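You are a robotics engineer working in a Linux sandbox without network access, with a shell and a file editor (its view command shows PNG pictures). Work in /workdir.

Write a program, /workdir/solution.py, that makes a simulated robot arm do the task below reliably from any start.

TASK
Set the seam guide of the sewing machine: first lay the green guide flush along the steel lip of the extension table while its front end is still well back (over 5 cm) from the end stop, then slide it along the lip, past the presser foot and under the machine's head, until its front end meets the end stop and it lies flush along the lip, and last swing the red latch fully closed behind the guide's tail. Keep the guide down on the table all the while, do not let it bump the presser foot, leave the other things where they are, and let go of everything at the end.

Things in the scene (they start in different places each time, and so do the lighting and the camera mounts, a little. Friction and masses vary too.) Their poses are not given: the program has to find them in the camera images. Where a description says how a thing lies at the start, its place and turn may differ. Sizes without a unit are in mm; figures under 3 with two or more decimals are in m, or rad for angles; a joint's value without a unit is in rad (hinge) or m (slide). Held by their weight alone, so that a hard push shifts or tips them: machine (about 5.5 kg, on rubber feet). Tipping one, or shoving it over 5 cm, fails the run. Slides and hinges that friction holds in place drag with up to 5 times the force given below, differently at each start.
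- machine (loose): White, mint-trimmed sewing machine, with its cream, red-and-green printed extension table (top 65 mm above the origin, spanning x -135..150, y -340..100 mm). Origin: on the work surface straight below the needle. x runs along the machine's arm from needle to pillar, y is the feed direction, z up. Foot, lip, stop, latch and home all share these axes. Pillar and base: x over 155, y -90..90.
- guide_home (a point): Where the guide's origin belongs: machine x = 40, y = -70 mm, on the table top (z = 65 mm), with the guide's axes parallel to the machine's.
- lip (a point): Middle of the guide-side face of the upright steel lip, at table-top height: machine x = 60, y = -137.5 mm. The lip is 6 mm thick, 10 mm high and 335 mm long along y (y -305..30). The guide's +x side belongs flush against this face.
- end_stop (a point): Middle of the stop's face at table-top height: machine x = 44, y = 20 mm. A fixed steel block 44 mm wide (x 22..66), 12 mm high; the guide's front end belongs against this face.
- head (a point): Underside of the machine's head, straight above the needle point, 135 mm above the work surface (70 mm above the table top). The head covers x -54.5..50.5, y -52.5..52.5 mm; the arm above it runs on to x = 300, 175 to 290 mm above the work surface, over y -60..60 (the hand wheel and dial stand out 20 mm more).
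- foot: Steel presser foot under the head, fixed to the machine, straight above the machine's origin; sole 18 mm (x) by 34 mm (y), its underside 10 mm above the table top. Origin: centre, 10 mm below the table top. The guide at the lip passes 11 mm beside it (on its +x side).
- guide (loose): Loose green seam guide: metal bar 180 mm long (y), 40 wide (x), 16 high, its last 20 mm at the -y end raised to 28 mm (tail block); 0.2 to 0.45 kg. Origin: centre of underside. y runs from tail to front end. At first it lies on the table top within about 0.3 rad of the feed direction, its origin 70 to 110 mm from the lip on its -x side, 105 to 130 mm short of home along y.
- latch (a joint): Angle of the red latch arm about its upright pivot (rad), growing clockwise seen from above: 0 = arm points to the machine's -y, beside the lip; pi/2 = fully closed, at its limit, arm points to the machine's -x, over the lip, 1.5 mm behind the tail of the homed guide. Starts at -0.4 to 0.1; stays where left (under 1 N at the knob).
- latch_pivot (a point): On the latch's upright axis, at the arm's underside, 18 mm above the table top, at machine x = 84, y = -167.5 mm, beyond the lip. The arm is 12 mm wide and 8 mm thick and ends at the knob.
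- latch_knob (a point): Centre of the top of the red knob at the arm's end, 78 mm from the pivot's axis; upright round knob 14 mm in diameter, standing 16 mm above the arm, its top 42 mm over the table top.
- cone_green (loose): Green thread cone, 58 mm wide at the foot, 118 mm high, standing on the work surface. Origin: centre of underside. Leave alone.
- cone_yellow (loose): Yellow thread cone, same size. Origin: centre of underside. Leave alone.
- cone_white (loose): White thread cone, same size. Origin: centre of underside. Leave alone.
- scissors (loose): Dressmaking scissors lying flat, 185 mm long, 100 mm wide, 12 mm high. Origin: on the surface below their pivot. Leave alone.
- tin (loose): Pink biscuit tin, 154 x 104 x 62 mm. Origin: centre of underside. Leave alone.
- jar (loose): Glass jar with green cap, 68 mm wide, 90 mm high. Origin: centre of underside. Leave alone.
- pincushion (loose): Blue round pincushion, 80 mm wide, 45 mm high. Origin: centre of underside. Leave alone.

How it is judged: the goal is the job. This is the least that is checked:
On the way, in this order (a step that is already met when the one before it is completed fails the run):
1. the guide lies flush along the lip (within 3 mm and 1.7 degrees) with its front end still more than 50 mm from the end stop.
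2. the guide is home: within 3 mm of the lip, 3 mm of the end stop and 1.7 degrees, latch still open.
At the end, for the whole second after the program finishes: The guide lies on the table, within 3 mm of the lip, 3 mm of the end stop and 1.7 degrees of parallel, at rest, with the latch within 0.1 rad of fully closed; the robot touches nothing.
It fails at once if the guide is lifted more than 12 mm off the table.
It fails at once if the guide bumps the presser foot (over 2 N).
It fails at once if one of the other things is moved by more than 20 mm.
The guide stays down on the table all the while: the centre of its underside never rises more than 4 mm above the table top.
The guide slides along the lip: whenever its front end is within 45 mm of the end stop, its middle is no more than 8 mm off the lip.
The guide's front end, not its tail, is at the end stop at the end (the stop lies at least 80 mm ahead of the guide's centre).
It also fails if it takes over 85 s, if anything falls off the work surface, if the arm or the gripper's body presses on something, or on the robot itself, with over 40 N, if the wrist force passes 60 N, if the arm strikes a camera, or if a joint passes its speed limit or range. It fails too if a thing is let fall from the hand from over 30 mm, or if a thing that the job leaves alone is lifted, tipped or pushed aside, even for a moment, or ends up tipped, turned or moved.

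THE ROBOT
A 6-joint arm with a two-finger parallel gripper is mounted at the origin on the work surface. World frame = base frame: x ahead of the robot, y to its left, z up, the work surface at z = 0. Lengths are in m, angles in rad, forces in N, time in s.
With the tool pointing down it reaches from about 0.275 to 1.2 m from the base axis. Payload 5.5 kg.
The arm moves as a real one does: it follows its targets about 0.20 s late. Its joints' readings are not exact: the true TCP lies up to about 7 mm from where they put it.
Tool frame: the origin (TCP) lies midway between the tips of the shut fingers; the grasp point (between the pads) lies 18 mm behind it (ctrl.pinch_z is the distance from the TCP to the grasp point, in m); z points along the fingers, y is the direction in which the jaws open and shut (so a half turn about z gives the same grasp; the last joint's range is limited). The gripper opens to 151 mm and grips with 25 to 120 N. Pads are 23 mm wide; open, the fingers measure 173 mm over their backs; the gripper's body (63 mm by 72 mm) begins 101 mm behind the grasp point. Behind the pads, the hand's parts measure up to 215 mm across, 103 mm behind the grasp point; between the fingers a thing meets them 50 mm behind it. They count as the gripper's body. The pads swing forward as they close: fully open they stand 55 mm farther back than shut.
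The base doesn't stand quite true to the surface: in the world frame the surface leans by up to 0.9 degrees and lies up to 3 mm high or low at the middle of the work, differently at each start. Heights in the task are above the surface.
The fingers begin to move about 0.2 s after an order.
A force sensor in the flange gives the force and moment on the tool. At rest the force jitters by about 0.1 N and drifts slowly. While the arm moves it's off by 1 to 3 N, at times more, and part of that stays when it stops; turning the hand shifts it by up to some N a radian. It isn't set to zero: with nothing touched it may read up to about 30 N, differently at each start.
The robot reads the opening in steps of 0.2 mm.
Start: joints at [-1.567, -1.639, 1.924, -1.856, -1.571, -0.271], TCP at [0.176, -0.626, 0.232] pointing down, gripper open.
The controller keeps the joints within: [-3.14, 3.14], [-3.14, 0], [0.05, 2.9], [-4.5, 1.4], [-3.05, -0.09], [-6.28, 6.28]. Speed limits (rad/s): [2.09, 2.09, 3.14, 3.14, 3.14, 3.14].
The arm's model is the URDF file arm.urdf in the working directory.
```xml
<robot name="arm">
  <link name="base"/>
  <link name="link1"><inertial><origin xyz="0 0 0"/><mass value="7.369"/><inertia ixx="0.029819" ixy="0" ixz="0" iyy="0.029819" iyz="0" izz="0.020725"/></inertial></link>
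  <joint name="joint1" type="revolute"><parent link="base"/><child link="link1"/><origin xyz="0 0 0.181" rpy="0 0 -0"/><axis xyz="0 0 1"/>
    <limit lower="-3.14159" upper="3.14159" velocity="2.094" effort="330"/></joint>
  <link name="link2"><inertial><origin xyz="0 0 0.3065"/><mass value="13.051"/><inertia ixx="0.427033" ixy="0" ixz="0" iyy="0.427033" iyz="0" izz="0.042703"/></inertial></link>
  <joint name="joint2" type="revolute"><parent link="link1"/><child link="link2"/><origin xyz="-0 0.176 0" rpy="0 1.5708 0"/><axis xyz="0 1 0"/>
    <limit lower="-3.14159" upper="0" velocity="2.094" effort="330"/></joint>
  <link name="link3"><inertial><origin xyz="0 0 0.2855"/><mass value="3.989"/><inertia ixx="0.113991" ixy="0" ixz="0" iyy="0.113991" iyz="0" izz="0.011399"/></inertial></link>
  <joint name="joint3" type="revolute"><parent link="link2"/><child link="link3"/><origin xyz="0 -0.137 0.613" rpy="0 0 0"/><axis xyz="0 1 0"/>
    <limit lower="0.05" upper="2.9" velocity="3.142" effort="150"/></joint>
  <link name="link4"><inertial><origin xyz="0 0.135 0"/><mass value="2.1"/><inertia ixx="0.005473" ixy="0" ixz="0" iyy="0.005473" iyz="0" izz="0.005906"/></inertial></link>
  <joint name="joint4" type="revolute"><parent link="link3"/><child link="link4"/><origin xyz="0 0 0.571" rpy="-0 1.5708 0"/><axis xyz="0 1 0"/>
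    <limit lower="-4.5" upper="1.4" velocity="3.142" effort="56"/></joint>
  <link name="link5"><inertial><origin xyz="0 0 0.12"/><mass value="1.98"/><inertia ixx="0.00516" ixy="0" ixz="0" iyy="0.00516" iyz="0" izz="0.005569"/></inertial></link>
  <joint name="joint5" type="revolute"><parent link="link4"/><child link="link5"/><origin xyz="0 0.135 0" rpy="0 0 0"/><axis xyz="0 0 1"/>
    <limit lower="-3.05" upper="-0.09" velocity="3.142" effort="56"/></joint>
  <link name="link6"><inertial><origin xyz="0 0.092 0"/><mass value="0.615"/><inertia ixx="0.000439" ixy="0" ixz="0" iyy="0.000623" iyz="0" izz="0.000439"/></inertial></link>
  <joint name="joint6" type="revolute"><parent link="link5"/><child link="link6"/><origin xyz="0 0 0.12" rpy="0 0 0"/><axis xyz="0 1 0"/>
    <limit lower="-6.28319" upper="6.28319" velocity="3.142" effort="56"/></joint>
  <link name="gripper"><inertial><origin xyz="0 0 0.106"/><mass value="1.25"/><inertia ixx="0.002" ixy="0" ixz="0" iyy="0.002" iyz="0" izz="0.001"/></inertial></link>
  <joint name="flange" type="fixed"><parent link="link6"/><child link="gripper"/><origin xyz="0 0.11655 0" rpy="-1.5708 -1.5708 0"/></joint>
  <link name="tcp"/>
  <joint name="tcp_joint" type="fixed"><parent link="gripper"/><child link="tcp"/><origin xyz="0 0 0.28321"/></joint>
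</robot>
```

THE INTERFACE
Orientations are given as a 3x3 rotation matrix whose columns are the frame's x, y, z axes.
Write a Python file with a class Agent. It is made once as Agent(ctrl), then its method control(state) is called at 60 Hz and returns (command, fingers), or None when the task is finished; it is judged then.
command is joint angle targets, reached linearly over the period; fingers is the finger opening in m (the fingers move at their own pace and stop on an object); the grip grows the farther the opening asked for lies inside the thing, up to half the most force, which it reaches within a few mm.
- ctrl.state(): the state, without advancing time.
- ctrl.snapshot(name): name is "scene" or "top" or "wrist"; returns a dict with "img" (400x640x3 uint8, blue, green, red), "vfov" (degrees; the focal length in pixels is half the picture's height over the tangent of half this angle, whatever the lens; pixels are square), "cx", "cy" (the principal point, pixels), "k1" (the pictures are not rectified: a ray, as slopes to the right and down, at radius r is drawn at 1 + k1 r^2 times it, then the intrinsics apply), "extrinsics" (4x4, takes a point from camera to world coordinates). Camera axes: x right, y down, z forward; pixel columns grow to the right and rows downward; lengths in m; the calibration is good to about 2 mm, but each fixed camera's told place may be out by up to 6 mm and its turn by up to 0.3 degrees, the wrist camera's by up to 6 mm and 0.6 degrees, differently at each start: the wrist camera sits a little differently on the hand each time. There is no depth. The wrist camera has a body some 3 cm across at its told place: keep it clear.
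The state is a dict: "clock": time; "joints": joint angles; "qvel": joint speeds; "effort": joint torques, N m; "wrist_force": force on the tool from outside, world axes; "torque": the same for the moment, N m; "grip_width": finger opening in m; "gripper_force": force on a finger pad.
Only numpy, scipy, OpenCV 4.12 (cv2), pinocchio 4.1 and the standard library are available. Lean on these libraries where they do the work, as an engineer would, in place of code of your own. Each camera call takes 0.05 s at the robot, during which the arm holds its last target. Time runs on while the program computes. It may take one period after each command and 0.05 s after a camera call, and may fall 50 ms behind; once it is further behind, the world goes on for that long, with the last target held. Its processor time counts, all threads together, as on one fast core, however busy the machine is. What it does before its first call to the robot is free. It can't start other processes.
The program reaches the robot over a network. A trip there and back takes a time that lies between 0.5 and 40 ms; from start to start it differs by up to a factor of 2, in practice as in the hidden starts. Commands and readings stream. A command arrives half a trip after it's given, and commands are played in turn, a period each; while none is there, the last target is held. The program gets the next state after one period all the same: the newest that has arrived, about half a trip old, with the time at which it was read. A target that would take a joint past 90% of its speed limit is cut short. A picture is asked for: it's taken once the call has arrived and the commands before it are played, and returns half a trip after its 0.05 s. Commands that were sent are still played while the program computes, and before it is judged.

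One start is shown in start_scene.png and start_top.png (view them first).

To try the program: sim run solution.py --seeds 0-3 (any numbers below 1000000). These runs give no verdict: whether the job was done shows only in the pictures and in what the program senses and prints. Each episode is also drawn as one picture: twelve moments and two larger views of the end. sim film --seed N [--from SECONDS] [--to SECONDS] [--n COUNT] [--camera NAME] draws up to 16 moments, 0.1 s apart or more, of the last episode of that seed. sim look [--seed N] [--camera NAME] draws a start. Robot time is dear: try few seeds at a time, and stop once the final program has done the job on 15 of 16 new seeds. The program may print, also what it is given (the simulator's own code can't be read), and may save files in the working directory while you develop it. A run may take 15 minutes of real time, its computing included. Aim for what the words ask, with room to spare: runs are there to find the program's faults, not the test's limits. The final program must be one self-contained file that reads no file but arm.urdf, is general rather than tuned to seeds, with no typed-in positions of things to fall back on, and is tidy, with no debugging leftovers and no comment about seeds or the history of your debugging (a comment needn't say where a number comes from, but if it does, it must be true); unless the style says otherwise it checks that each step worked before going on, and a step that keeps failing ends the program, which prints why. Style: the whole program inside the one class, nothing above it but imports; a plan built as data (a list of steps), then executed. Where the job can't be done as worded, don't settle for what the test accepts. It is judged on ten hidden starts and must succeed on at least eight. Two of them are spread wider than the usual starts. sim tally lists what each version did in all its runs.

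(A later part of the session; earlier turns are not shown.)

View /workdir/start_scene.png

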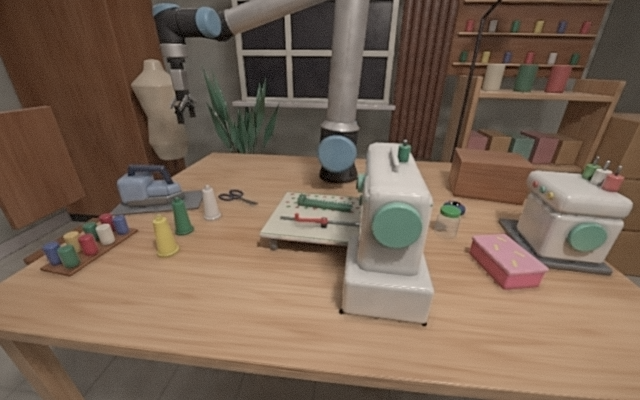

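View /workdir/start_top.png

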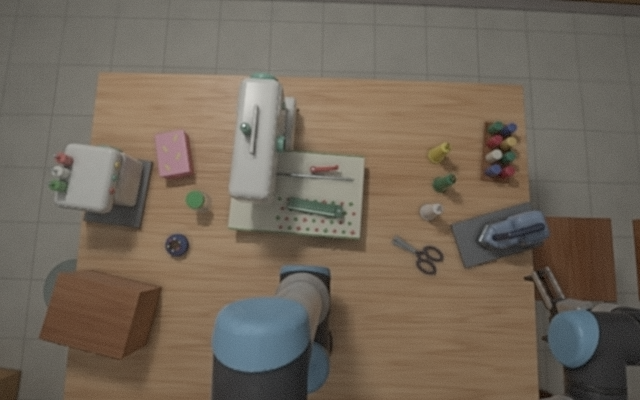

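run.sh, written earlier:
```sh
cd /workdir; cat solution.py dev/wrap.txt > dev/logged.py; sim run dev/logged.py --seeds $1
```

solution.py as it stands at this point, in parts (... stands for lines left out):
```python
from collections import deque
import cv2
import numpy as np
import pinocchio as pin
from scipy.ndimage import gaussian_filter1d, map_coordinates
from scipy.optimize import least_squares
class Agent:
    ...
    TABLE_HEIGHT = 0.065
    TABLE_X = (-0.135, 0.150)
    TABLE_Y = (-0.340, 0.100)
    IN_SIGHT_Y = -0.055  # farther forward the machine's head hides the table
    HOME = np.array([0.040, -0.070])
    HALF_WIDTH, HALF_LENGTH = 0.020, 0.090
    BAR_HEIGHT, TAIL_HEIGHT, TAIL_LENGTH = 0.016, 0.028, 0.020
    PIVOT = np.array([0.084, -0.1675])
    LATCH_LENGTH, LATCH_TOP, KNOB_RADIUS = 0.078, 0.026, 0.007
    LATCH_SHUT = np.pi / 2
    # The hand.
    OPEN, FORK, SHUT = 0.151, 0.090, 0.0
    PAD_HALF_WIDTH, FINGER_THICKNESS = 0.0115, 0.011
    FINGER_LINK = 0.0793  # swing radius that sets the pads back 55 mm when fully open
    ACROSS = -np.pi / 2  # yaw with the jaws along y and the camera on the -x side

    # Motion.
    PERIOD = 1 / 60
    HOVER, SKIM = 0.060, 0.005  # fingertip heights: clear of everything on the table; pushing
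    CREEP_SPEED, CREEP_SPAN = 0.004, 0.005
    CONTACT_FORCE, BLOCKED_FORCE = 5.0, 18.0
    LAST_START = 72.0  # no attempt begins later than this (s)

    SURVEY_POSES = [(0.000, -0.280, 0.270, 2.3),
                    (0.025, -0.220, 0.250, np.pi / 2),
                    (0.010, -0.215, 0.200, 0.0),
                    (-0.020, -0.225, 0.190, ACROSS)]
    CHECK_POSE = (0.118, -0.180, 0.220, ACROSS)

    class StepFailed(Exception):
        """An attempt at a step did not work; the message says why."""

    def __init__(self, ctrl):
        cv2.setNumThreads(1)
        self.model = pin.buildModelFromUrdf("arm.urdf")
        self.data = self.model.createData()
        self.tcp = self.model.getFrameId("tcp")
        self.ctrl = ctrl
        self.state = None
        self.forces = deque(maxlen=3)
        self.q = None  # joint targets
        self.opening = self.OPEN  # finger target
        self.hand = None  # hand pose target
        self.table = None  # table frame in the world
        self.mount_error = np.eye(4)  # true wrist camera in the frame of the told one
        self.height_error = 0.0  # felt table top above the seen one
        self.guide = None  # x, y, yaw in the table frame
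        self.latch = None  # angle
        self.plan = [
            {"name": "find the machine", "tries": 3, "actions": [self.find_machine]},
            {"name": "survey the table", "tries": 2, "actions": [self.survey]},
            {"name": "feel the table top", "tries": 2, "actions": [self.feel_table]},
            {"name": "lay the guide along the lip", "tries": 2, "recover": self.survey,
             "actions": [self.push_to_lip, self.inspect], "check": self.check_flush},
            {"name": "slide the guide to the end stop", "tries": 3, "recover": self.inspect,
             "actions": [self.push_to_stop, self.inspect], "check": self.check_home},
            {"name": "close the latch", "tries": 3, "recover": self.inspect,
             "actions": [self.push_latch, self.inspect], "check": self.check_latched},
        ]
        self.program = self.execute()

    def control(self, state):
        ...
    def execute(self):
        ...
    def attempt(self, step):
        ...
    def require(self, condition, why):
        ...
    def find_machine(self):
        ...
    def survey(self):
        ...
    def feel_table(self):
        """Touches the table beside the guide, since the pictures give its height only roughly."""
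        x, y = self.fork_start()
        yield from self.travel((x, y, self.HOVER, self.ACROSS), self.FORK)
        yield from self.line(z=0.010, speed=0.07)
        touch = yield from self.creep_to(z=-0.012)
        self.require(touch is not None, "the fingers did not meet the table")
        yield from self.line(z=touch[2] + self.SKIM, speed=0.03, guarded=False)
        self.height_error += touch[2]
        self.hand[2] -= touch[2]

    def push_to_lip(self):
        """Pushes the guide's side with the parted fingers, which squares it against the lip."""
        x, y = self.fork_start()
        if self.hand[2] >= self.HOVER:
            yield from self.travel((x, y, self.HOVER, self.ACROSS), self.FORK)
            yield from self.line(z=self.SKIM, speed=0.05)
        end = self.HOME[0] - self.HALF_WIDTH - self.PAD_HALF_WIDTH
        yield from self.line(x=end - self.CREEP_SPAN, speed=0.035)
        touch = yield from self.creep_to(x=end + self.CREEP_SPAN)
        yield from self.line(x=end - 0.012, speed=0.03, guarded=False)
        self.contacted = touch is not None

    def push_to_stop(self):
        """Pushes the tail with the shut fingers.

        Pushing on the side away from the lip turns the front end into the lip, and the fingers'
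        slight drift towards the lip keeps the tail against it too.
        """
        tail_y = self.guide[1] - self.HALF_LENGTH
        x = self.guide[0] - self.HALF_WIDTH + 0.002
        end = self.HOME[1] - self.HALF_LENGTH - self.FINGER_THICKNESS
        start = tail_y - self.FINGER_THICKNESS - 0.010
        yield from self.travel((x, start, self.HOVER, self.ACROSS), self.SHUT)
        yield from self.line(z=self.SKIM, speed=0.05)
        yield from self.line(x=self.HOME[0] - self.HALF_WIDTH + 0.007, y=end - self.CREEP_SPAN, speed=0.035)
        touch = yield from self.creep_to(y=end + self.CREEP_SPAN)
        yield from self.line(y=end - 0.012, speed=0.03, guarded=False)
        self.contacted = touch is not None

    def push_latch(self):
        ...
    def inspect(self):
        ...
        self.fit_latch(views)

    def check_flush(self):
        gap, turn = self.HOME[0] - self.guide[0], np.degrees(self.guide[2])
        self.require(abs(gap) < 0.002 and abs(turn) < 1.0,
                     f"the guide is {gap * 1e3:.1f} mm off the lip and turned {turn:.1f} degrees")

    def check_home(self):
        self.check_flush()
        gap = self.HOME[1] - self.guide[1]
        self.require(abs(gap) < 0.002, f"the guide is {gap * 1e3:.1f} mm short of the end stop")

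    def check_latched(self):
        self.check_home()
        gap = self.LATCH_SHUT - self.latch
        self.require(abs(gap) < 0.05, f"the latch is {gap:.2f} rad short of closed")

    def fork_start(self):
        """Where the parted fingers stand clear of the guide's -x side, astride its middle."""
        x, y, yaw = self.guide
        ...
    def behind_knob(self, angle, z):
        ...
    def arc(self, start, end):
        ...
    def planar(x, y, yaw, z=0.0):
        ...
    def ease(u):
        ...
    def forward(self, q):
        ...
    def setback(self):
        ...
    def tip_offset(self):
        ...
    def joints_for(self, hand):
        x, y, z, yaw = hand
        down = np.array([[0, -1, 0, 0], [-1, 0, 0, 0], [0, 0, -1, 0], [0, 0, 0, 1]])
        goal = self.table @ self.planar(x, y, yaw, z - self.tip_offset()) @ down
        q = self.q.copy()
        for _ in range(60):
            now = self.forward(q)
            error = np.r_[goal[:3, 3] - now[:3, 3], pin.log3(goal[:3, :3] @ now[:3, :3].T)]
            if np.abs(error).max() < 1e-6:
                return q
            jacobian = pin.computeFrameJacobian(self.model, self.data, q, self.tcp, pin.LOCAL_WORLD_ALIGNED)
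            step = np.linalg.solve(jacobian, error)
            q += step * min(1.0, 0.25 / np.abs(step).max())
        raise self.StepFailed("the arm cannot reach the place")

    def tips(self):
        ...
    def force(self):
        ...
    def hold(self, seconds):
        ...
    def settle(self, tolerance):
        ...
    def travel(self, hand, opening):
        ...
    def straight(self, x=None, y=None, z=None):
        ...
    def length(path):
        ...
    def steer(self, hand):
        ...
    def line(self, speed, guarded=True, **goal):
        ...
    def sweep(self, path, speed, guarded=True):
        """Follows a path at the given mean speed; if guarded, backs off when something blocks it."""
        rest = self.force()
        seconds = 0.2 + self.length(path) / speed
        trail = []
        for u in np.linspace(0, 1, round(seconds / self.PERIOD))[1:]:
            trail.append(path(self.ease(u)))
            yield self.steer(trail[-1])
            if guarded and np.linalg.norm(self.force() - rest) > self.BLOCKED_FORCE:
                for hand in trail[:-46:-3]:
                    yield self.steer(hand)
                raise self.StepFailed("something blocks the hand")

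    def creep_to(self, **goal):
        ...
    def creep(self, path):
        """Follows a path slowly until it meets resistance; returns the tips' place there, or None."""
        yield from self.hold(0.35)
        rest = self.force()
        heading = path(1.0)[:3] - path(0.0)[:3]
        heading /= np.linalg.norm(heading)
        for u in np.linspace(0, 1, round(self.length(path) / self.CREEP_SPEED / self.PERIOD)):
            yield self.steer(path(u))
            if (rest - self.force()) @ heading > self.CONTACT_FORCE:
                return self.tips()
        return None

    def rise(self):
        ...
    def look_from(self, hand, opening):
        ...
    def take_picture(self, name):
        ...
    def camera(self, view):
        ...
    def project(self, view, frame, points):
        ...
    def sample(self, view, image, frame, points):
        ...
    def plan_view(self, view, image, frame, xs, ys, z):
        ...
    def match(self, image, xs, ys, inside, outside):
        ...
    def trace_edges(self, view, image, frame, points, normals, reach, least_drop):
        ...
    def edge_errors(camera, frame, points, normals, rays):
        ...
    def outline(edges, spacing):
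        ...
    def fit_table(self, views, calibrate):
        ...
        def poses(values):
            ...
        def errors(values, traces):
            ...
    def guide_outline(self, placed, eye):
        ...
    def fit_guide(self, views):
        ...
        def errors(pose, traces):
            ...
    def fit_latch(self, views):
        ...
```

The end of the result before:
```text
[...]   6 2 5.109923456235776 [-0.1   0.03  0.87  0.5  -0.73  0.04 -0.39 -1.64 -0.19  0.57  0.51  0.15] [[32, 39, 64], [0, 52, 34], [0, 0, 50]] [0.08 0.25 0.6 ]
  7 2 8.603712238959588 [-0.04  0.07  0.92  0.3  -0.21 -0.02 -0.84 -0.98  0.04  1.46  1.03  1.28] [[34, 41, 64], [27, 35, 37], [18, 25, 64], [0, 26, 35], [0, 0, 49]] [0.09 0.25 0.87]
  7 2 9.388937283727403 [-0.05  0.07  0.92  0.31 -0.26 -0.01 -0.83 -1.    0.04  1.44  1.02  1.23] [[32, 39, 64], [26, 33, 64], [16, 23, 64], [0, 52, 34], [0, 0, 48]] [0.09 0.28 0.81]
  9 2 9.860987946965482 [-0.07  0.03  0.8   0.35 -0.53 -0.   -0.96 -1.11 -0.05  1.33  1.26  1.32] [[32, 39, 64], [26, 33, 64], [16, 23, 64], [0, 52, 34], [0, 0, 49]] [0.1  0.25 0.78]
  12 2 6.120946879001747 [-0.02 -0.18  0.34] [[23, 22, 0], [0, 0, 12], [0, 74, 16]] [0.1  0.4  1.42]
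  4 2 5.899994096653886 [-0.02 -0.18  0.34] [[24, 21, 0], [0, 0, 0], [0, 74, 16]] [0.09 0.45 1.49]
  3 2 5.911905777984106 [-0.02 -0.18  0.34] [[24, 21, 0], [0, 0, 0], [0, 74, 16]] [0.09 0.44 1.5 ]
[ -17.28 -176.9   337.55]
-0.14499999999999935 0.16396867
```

```bash
cd /workdir; sh dev/run.sh 0
```

```text
seed 0: ran (61.28 s, 0.7 s of it while the program computed)
  peaks (forces smoothed over 0.04 s; joint_speed as a share of its limit): {'wrist_N': 21.07, 'joint_speed': 0.54}
  printed:
    table [484.27 140.87  72.71] yaw -0.11 mount [-2.29 -5.02 -0.5   2.47  4.83  9.73]
    t=8.8 guide mm/deg [ -57.86 -106.48   19.2 ] latch -0.135
      touch t=13.9 [ -78.   -176.53    0.7 ]
      touch t=18.6 [   7.86 -176.51    4.91]
      table moved [-0.18  0.12]
    t=21.4 guide mm/deg [  -0.38 -116.59   -0.08] latch -0.135
      touch t=29.9 [  26.93 -170.3     5.  ]
      table moved [-0.   -0.02]
    t=32.7 guide mm/deg [-0.29  0.99 -0.  ] latch -0.135
      touch t=41.5 [   5.79 -184.18   28.16]
      table moved [ 0.02 -0.04]
    t=44.0 guide mm/deg [-0.35  2.77  0.02] latch 1.575
    close the latch: the guide is -2.8 mm short of the end stop
      table moved [-0.02  0.04]
    t=44.6 guide mm/deg [-0.35  2.72  0.18] latch 1.575
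      touch t=49.4 [   5.72 -184.35   28.09]
      table moved [-0.03  0.01]
    t=52.0 guide mm/deg [-0.24  2.71  0.  ] latch 1.575
    close the latch: the guide is -2.7 mm short of the end stop
      table moved [ 0.03 -0.02]
    t=52.5 guide mm/deg [-0.32  2.76  0.06] latch 1.575
      touch t=57.3 [   5.75 -184.45   28.06]
      table moved [ 0.01 -0.02]
    t=59.8 guide mm/deg [-0.35  2.72  0.15] latch 1.575
    close the latch: the guide is -2.7 mm short of the end stop
    Stopped: could not close the latch.
    tag 052209
seed 0 drawn, picture: /workdir/pics/film_3_0.png
1 run
```

View /workdir/pics/film_3_0.png

```bash
cd /workdir; cat > dev/show.py <<'E'
import sys,pickle,cv2,numpy as np
S,L=pickle.load(open(f'dev/r_{sys.argv[1]}.pkl','rb'))
w=[a['img'] for n,a,q,t in S if n=='wrist'][:7]
top=np.vstack([np.hstack(w[:2]),np.hstack(w[2:4])]); top=cv2.resize(top,(1280,800))
chk=np.hstack([cv2.resize(x[40:200,230:470],(640*2//3,284),interpolation=cv2.INTER_CUBIC) for x in w[4:7]]); chk=cv2.resize(chk,(1280,284))
pl=np.full((400,1280,3),255,np.uint8); F=L[:,8:11]-L[np.searchsorted(L[:,0],10),8:11]
for y in range(-20,21,5): cv2.line(pl,(0,200-y*8),(1280,200-y*8),(200,200,200))
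for t in range(10,50,5): cv2.putText(pl,str(t),((t-8)*32,395),0,.4,0)
for k,c in enumerate([(0,0,255),(0,150,0),(255,0,0)]): cv2.polylines(pl,[np.c_[(L[:,0]-8)*32,200-F[:,k]*8].astype(np.int32)],False,c)
cv2.imwrite('m.png',np.vstack([top,chk,pl]))
E
python3 dev/show.py 052209
```

View /workdir/m.png

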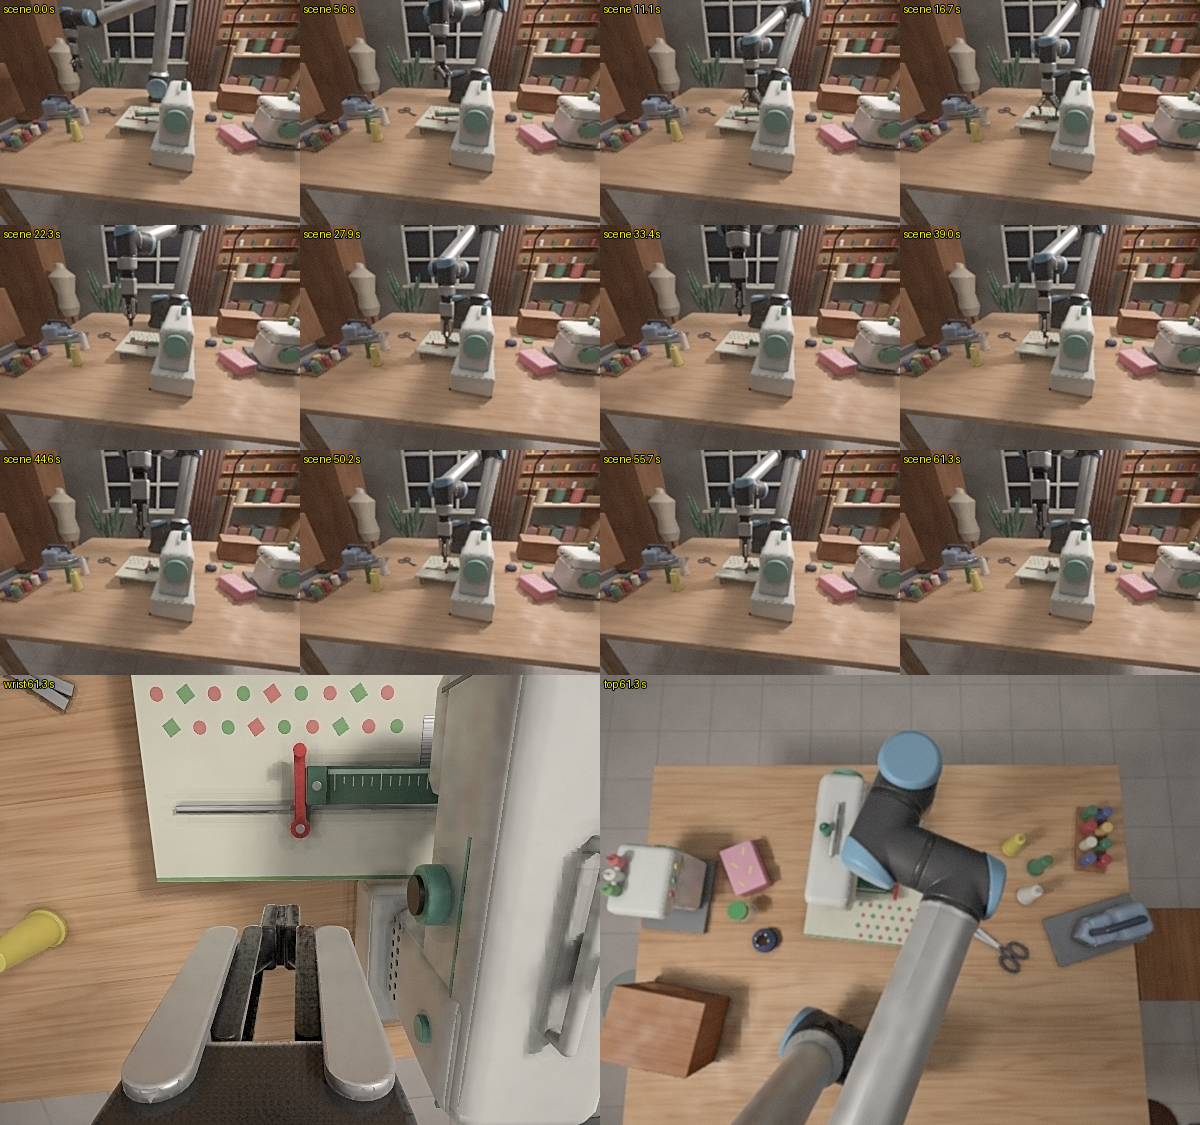

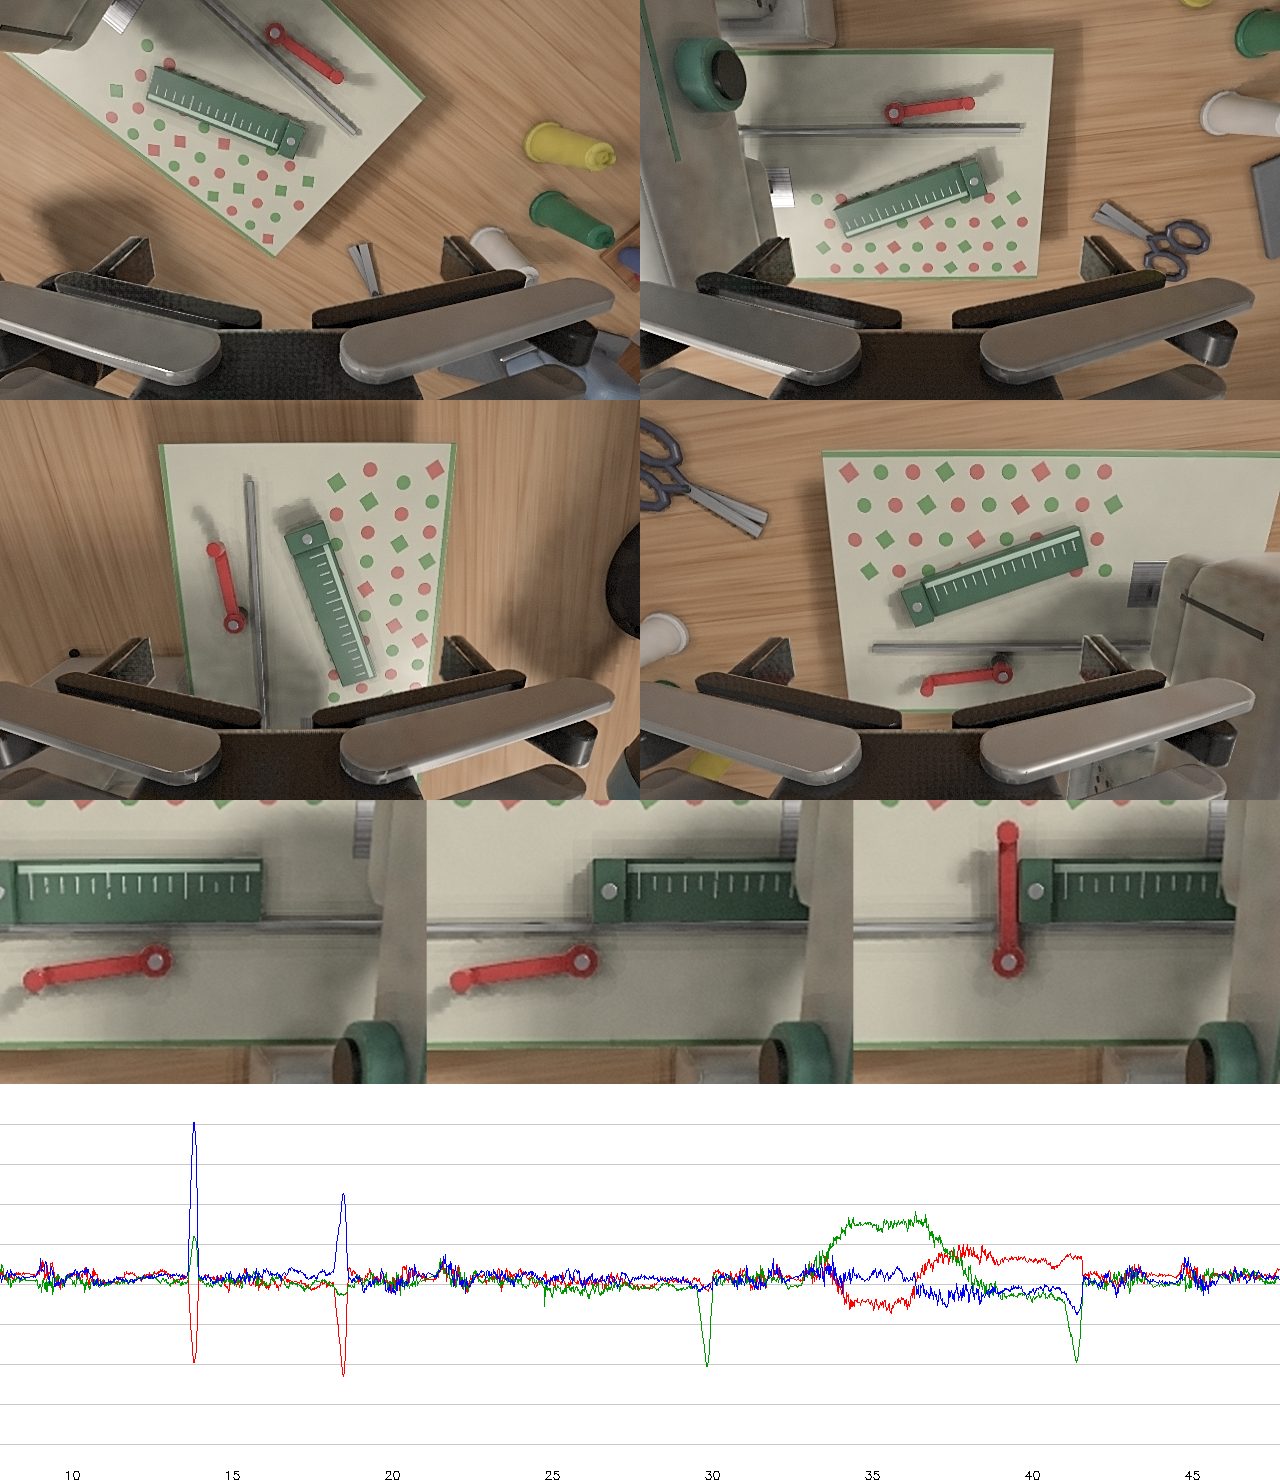

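```bash
cd /workdir; sim film --seed 0 --from 23.5 --to 30 --n 12 --camera wrist; python3 - <<'E'
s=open('solution.py').read()
def R(a,b):
    global s
    assert s.count(a)==1,a
    s=s.replace(a,b)
R('''        yield from self.line(x=end - 0.012, speed=0.03, guarded=False)
        self.contacted = touch is not None
''','''        yield from self.line(x=end - 0.012, speed=0.03, guarded=False)
        self.require(touch is not None, "the guide did not meet the lip")
''')
R('''        yield from self.line(y=end - 0.012, speed=0.03, guarded=False)
        self.contacted = touch is not None
''','''        yield from self.line(y=end - 0.012, speed=0.03, guarded=False)
        self.require(touch is not None, "the guide did not meet the end stop")
''')
R('''        self.contacted = touch is not None
''','''        self.require(touch is not None, "the latch did not meet its limit")
''')
R('''    def check_home(self):
        self.check_flush()
        gap = self.HOME[1] - self.guide[1]
        self.require(abs(gap) < 0.002, f"the guide is {gap * 1e3:.1f} mm short of the end stop")

    def check_latched(self):
        self.check_home()
''','''    def check_laid(self):
        self.check_flush()
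        self.require(self.HOME[1] - self.guide[1] > 0.05, "the guide is already within 5 cm of the end stop")

    def check_home(self):
        self.check_flush()
        gap = self.HOME[1] - self.guide[1]
        self.require(gap < 0.001, f"the guide is {gap * 1e3:.1f} mm short of the end stop")

    def check_latched(self):
        self.check_home()
''')
R('"check": self.check_flush}','"check": self.check_laid}')
R('''            if guarded and np''','''            rest += 0.02 * (self.force() - rest)  # the sensor's offset shifts as the hand turns
            if guarded and np''')
R('''        for u in np.linspace(0, 1, round(self.length(path) / self.CREEP_SPEED / self.PERIOD)):
            yield self.steer(path(u))
            if (rest - self.force()) @ heading > self.CONTACT_FORCE:
                return self.tips()
''','''        seconds = self.length(path) / self.CREEP_SPEED
        for u in np.linspace(0, 1, round(seconds / self.PERIOD)):
            yield self.steer(path(u))
            if (rest - self.force()) @ heading > self.CONTACT_FORCE:
                touch = self.tips()
                yield self.steer(path(u - self.LAG / seconds))
                return touch
''')
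R('''    PERIOD = 1 / 60
''','''    PERIOD, LAG = 1 / 60, 0.2
''')
R("CREEP_SPEED, CREEP_SPAN = 0.004","CREEP_SPEED, CREEP_SPAN = 0.0035")
R("line(z=0.010, speed=0.07)","line(z=0.011, speed=0.06)")
open('solution.py','w').write(s)
E
sh dev/run.sh 1-3
```

```text
picture: /workdir/pics/part_0_0.png
seed 1: ran (46.75 s, 0.44 s of it while the program computed)
  peaks (forces smoothed over 0.04 s; joint_speed as a share of its limit): {'wrist_N': 14.79, 'joint_speed': 0.54}
  printed:
    table [582.14 102.67  66.92] yaw 0.12 mount [ 1.35 -4.43 -1.14  1.8   6.15  8.6 ]
    t=8.9 guide mm/deg [ -77.7  -118.72    8.09] latch -0.135
      touch t=14.6 [ -85.32 -188.79    1.36]
      touch t=19.6 [   8.05 -188.76    4.92]
      table moved [-0.16  0.59]
    t=22.4 guide mm/deg [  -0.28 -122.55    0.04] latch -0.135
      touch t=31.2 [  26.94 -170.86    5.04]
      table moved [-0.02 -0.01]
    t=33.9 guide mm/deg [-0.1   0.44 -0.17] latch -0.135
      touch t=42.8 [   5.94 -184.73   28.26]
      table moved [0.02 0.12]
    t=45.3 guide mm/deg [ 0.16  1.85 -0.42] latch 1.565
    Done: the guide is home and the latch is closed.
    tag 052209
seed 2: ran (45.59 s, 0.45 s of it while the program computed)
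  peaks (forces smoothed over 0.04 s; joint_speed as a share of its limit): {'wrist_N': 17.77, 'joint_speed': 0.55}
  printed:
    table [554.65  82.61  66.91] yaw -0.09 mount [-2.34 -6.06 -1.69  0.91 -0.74  0.88]
    t=8.7 guide mm/deg [ -66.52 -110.71   -3.75] latch -0.270
      touch t=14.0 [ -69.71 -180.75    2.73]
      touch t=18.5 [   7.85 -180.74    4.91]
      table moved [-0.19  0.54]
    t=21.3 guide mm/deg [  -0.45 -110.09   -0.07] latch -0.270
      touch t=29.7 [  26.92 -170.89    5.  ]
      table moved [-0.04 -0.  ]
    t=32.4 guide mm/deg [-0.38  0.83 -0.12] latch -0.270
      touch t=41.6 [   6.08 -184.82   28.33]
      table moved [-0.03  0.02]
    t=44.1 guide mm/deg [-0.41  1.86 -0.06] latch 1.555
    Done: the guide is home and the latch is closed.
    tag 052209
seed 3: ran (32.89 s, 0.29 s of it while the program computed)
  peaks (forces smoothed over 0.04 s; joint_speed as a share of its limit): {'wrist_N': 16.74, 'joint_speed': 0.55}
  printed:
    table [536.49 159.58  68.74] yaw 0.03 mount [-1.01 -1.27  0.13  3.66  3.45  6.86]
    t=8.9 guide mm/deg [ -86.76 -126.79   -0.5 ] latch -0.035
      touch t=15.1 [ -86.71 -196.84   -0.55]
      touch t=20.1 [   7.66 -196.81    4.92]
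    lay the guide along the lip: the wrist pictures do not show the table's edges
    lay the guide along the lip: the arm or the fingers did not arrive
    Stopped: could not lay the guide along the lip.
    tag 052209
seed 1 drawn, picture: /workdir/pics/film_6_1.png
seed 2 drawn, picture: /workdir/pics/film_6_2.png
seed 3 drawn, picture: /workdir/pics/film_6_3.png
3 run
```

View /workdir/pics/part_0_0.png

View /workdir/pics/film_6_3.png

```bash
cd /workdir; python3 - <<'E'
import pickle,cv2,numpy as np
np.set_printoptions(precision=3,suppress=True,linewidth=200)
S,L=pickle.load(open('dev/r_052209.pkl','rb'))
for n,a,q,t in S: print(n,t,q,a['cx'],a['vfov'])
print(L[-500::30])
cv2.imwrite('m.png',np.vstack([np.hstack([S[i][1]['img'] for i in (j,j+1)]) for j in (1,3,len(S)-2)]))
E
```

View /workdir/m.png

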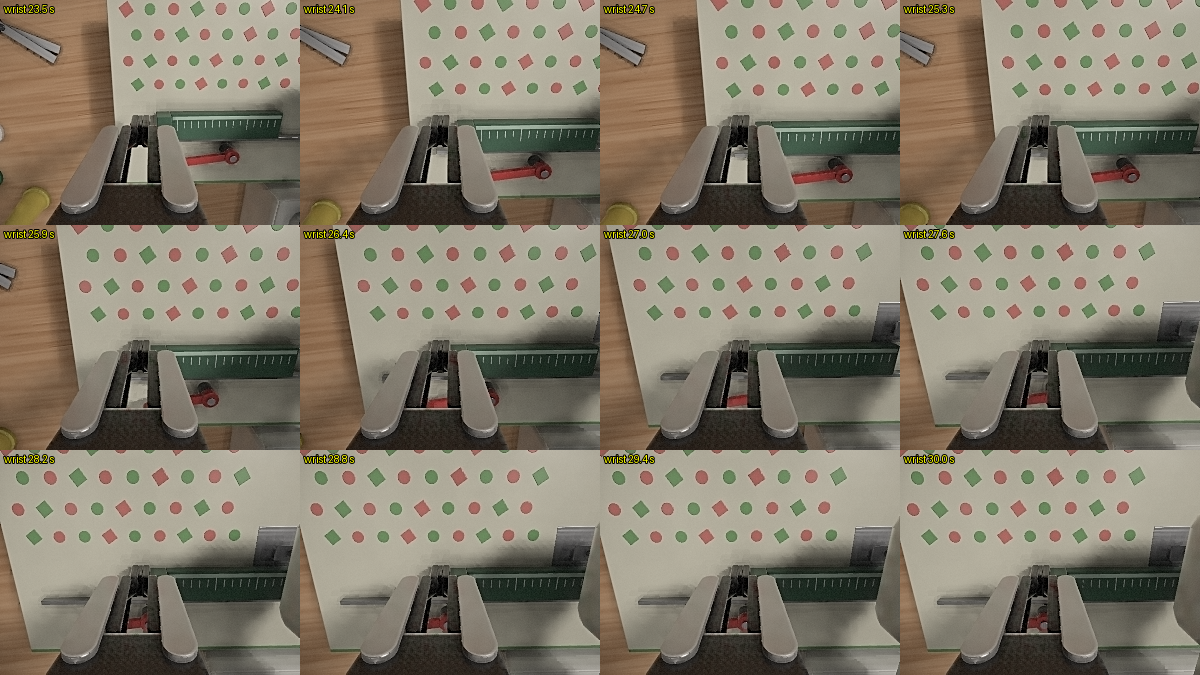

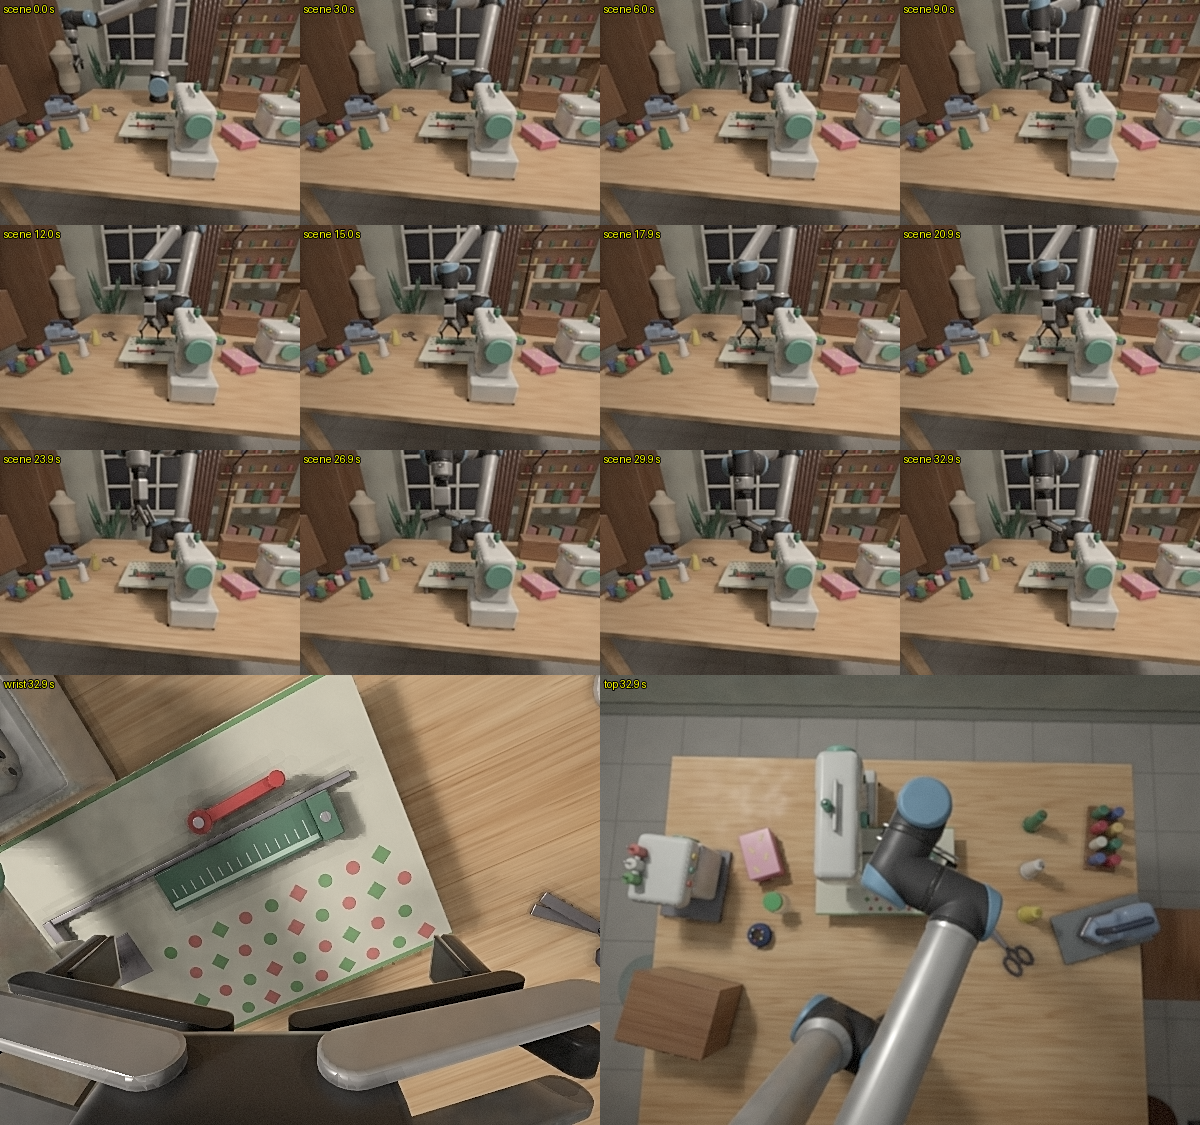

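```text
top 0.0417 [-1.567 -1.639  1.924 -1.856 -1.571 -0.271] 319.0522095077023 58.58197098902378
wrist 2.975 [-0.56  -1.695  1.888 -1.764 -1.571 -1.394] 316.5236912415539 59.055222233236684
wrist 4.6417 [-0.455 -1.681  1.912 -1.801 -1.571 -0.56 ] 316.5236912415539 59.055222233236684
wrist 6.7917 [-0.461 -1.685  2.006 -1.892 -1.571  1.004] 316.5236912415539 59.055222233236684
wrist 8.9083 [-0.505 -1.726  2.059 -1.904 -1.571  2.532] 316.5236912415539 59.055222233236684
wrist 22.4083 [-0.328 -1.53   1.716 -1.75  -1.572  2.697] 316.5236912415539 59.055222233236684
wrist 33.9333 [-0.328 -1.53   1.716 -1.75  -1.572  2.699] 316.5236912415539 59.055222233236684
wrist 45.3083 [-0.328 -1.53   1.716 -1.75  -1.572  2.698] 316.5236912415539 59.055222233236684
[[ 36.992   0.122  -0.238   0.028   0.262   0.122  -0.238   0.033   0.529  -9.545  -3.647   0.   ]
 [ 37.492   0.112  -0.242   0.028   0.135   0.118  -0.24    0.028   1.247  -8.965  -4.163  -0.   ]
 [ 37.992   0.09   -0.247   0.028  -0.153   0.102  -0.245   0.028   1.766  -9.709  -5.711  -0.   ]
 [ 38.492   0.06   -0.244   0.028  -0.529   0.075  -0.247   0.028   1.247  -9.368  -5.245  -0.   ]
 [ 38.992   0.033  -0.229   0.028  -0.922   0.045  -0.237   0.028  -0.995 -10.243  -5.226  -0.   ]
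 [ 39.492   0.015  -0.209   0.028  -1.259   0.023  -0.218   0.028  -1.894  -9.468  -4.603  -0.   ]
 [ 39.992   0.008  -0.193   0.028  -1.471   0.011  -0.199   0.028  -2.615  -9.799  -4.752  -0.   ]
 [ 40.492   0.007  -0.19    0.028  -1.507   0.008  -0.191   0.028  -2.811  -9.213  -4.296  -0.   ]
 [ 40.992   0.007  -0.189   0.028  -1.522   0.007  -0.19    0.028  -2.036  -9.443  -3.888  -0.   ]
 [ 41.492   0.007  -0.188   0.028  -1.544   0.007  -0.189   0.028  -3.383  -9.009  -3.428  -0.   ]
 [ 41.992   0.006  -0.186   0.028  -1.566   0.006  -0.187   0.028  -2.835  -8.896  -3.954  -0.   ]
 [ 42.492   0.006  -0.184   0.028  -1.588   0.006  -0.185   0.028  -2.856 -10.614  -4.955  -0.   ]
 [ 42.992   0.006  -0.188   0.028  -1.59    0.006  -0.185   0.028  -3.167 -13.594  -6.728  -0.   ]
 [ 43.492   0.006  -0.196   0.036  -1.59    0.006  -0.195   0.028  -3.448  -7.741  -4.295   0.   ]
 [ 43.992   0.006  -0.196   0.06   -1.59    0.006  -0.196   0.058  -5.272  -7.69   -3.942   0.   ]
 [ 44.492   0.006  -0.196   0.06   -1.59    0.065  -0.194   0.137  -5.025  -7.422  -4.518   0.   ]
 [ 44.992   0.118  -0.18    0.22   -1.571   0.116  -0.181   0.217  -4.189  -8.362  -3.85    0.   ]]
```

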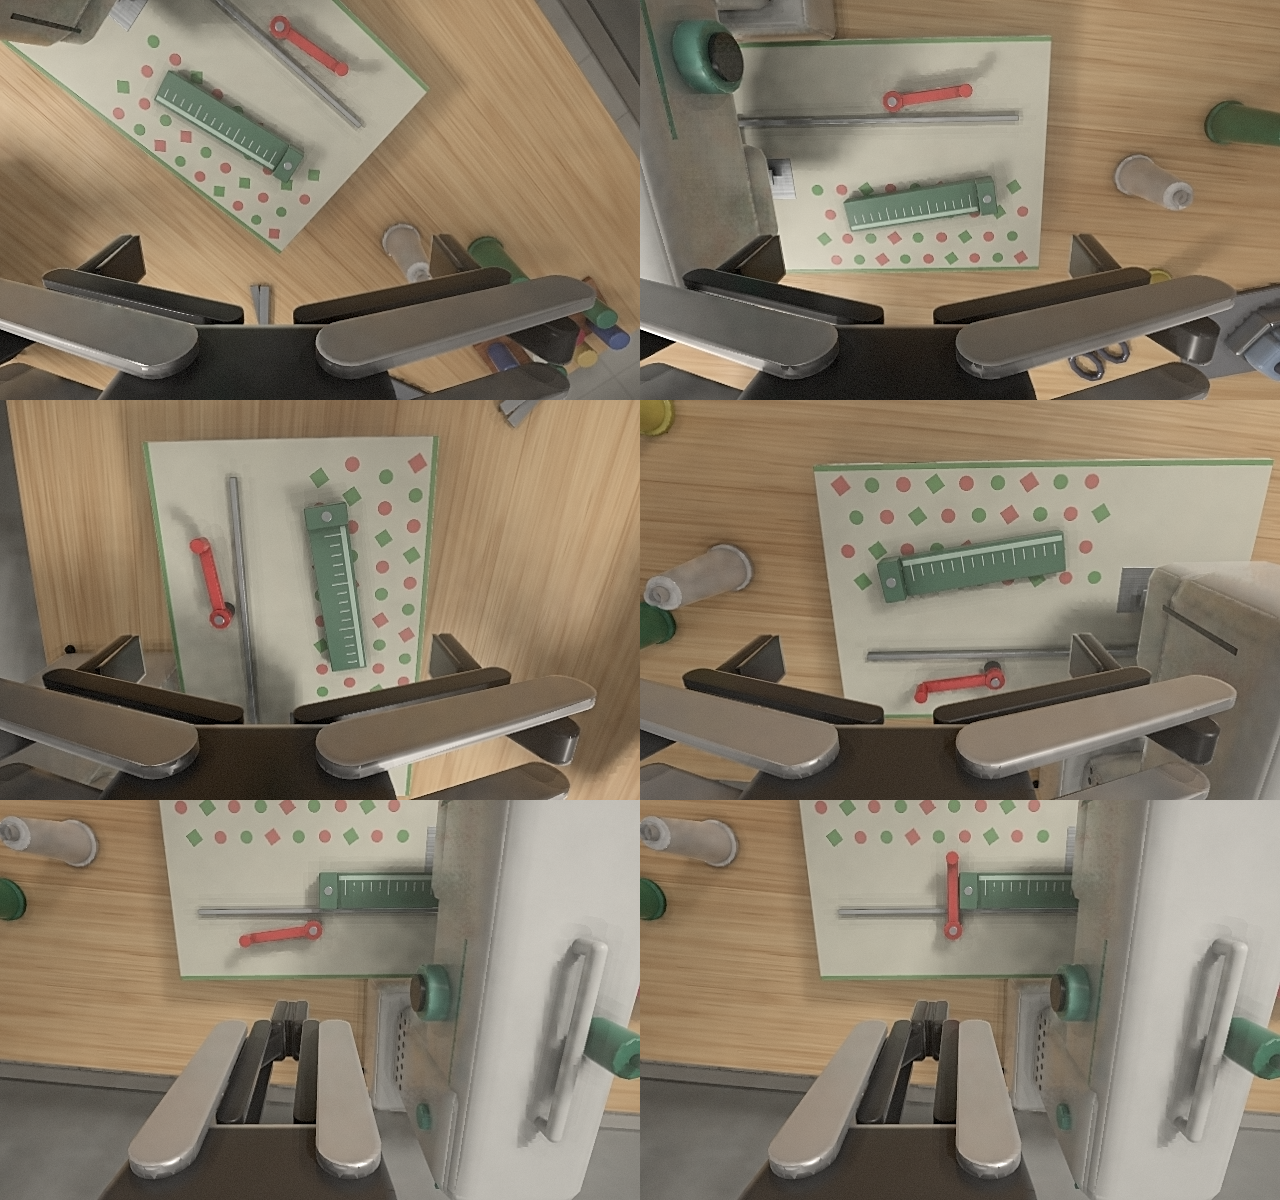

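```bash
cd /workdir; python3 - <<'E'
import re
s=open('solution.py').read()
def R(a,b):
    global s
    assert s.count(a)==1,a
    s=s.replace(a,b)
R("(0.118, -0.180, 0.220, ACROSS)","(0.140, -0.180, 0.250, ACROSS)")
R('''        q = self.q.copy()
''','''        q = self.q.copy()
        # Starting the last joint at the wanted yaw keeps it on the turn that lies within its range.
        q[5] = q[0] + np.pi / 2 - yaw - np.arctan2(self.table[1, 0], self.table[0, 0])
''')
s=re.sub(r" +self\.\w+_report = .*\n","",s)
open('solution.py','w').write(s)
w=open('dev/wrap.txt').read()
w=w.replace("(int(abs(s.shots[0][1]['cx'])*1e6)%1000000)","(int(s.shots[0][1]['img'].sum())%1000000)")
w+='''    def match(s,*a):
        r=super().match(*a); s.con=r[1]; return r
    def fit_guide(s,v):
        super().fit_guide(v); print('  contrast %.3f'%s.con,end=' ')
'''
open('dev/wrap.txt','w').write(w)
E
rm dev/r_*; sh dev/run.sh 3-6
```

```text
seed 3: ran (47.25 s, 0.43 s of it while the program computed)
  peaks (forces smoothed over 0.04 s; joint_speed as a share of its limit): {'wrist_N': 15.69, 'joint_speed': 0.53}
  printed:
    table [536.52 159.58  68.91] yaw 0.03 mount [-0.91 -1.51  0.08  2.98  3.27  7.  ]
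      contrast 0.056 t=8.8 guide mm/deg [ -86.75 -126.72   -0.51] latch -0.035
      touch t=15.1 [ -86.7  -196.78   -0.54]
      touch t=20.1 [   7.67 -196.74    4.92]
      table moved [-0.48  0.23]
      contrast 0.079 t=22.9 guide mm/deg [  -0.46 -118.9    -0.08] latch -0.035
      touch t=31.8 [  26.9  -170.78    4.98]
      table moved [-0.03 -0.08]
      contrast 0.080 t=34.6 guide mm/deg [-0.42  0.78 -0.11] latch -0.030
      touch t=43.1 [   5.9  -184.73   28.17]
      table moved [-0.01  0.09]
      contrast 0.080 t=45.8 guide mm/deg [-0.33  2.13 -0.2 ] latch 1.580
    Done: the guide is home and the latch is closed.
    tag 273192
seed 4: ran (44.84 s, 0.45 s of it while the program computed)
  peaks (forces smoothed over 0.04 s; joint_speed as a share of its limit): {'wrist_N': 14.76, 'joint_speed': 0.52}
  printed:
    table [588.45 208.94  64.99] yaw -0.09 mount [-1.7  -1.54 -0.51  1.5   3.3  10.53]
      contrast 0.059 t=9.0 guide mm/deg [ -65.95 -120.14    0.37] latch 0.030
      touch t=13.1 [ -65.77 -190.18    6.66]
      touch t=17.7 [   8.1  -190.15    4.88]
      table moved [-0.35  0.53]
      contrast 0.067 t=20.6 guide mm/deg [  -0.36 -120.31   -0.09] latch 0.055
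      touch t=29.4 [  26.86 -170.79    4.91]
      table moved [-0.04  0.02]
      contrast 0.068 t=32.3 guide mm/deg [-0.3   0.14  0.02] latch 0.060
      touch t=40.7 [   6.06 -184.66   28.25]
      table moved [0.03 0.01]
      contrast 0.069 t=43.4 guide mm/deg [-0.34  1.57  0.02] latch 1.575
    Done: the guide is home and the latch is closed.
    tag 813159
seed 5: ran (46.68 s, 0.44 s of it while the program computed)
  peaks (forces smoothed over 0.04 s; joint_speed as a share of its limit): {'wrist_N': 16.16, 'joint_speed': 0.55}
  printed:
    table [472.44  54.93  64.67] yaw -0.04 mount [-3.14  0.93  0.24 -2.34  2.37  1.37]
      contrast 0.062 t=8.6 guide mm/deg [ -88.25 -120.05   -4.34] latch -0.395
      touch t=13.5 [ -92.02 -190.13    4.44]
      touch t=18.8 [   7.98 -190.11    4.93]
      table moved [-0.11  1.  ]
      contrast 0.083 t=21.7 guide mm/deg [  -0.21 -118.84   -0.08] latch -0.380
      touch t=30.4 [  26.94 -171.23    5.07]
      table moved [ 0.04 -0.08]
      contrast 0.082 t=33.2 guide mm/deg [-0.52  0.31  0.23] latch -0.385
      touch t=42.6 [   6.09 -185.15   28.3 ]
      table moved [0.01 0.06]
      contrast 0.082 t=45.2 guide mm/deg [-0.6   1.46  0.12] latch 1.580
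    Done: the guide is home and the latch is closed.
    tag 008914
seed 6: ran (46.48 s, 0.43 s of it while the program computed)
  peaks (forces smoothed over 0.04 s; joint_speed as a share of its limit): {'wrist_N': 14.62, 'joint_speed': 0.53}
  printed:
    table [588.81 111.36  72.62] yaw -0.02 mount [-3.38 -2.53  0.29  2.03  4.13  8.73]
      contrast 0.074 t=8.8 guide mm/deg [ -50.62 -113.6     5.52] latch -0.065
      touch t=15.2 [ -55.57 -183.66   -1.28]
      touch t=19.4 [   8.08 -183.66    4.9 ]
      table moved [-0.23  0.73]
      contrast 0.075 t=22.3 guide mm/deg [  -0.45 -116.43    0.01] latch -0.065
      touch t=31.0 [  26.88 -171.      4.99]
      table moved [ 0.02 -0.03]
      contrast 0.081 t=33.9 guide mm/deg [-0.46  0.19  0.05] latch -0.060
      touch t=42.4 [   6.   -185.09   28.17]
      table moved [0.   0.04]
      contrast 0.081 t=45.0 guide mm/deg [-0.48  1.55  0.08] latch 1.570
    Done: the guide is home and the latch is closed.
    tag 611919
seed 3 drawn, picture: /workdir/pics/film_10_3.png
seed 4 drawn, picture: /workdir/pics/film_10_4.png
seed 5 drawn, picture: /workdir/pics/film_10_5.png
seed 6 drawn, picture: /workdir/pics/film_10_6.png
4 run
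```

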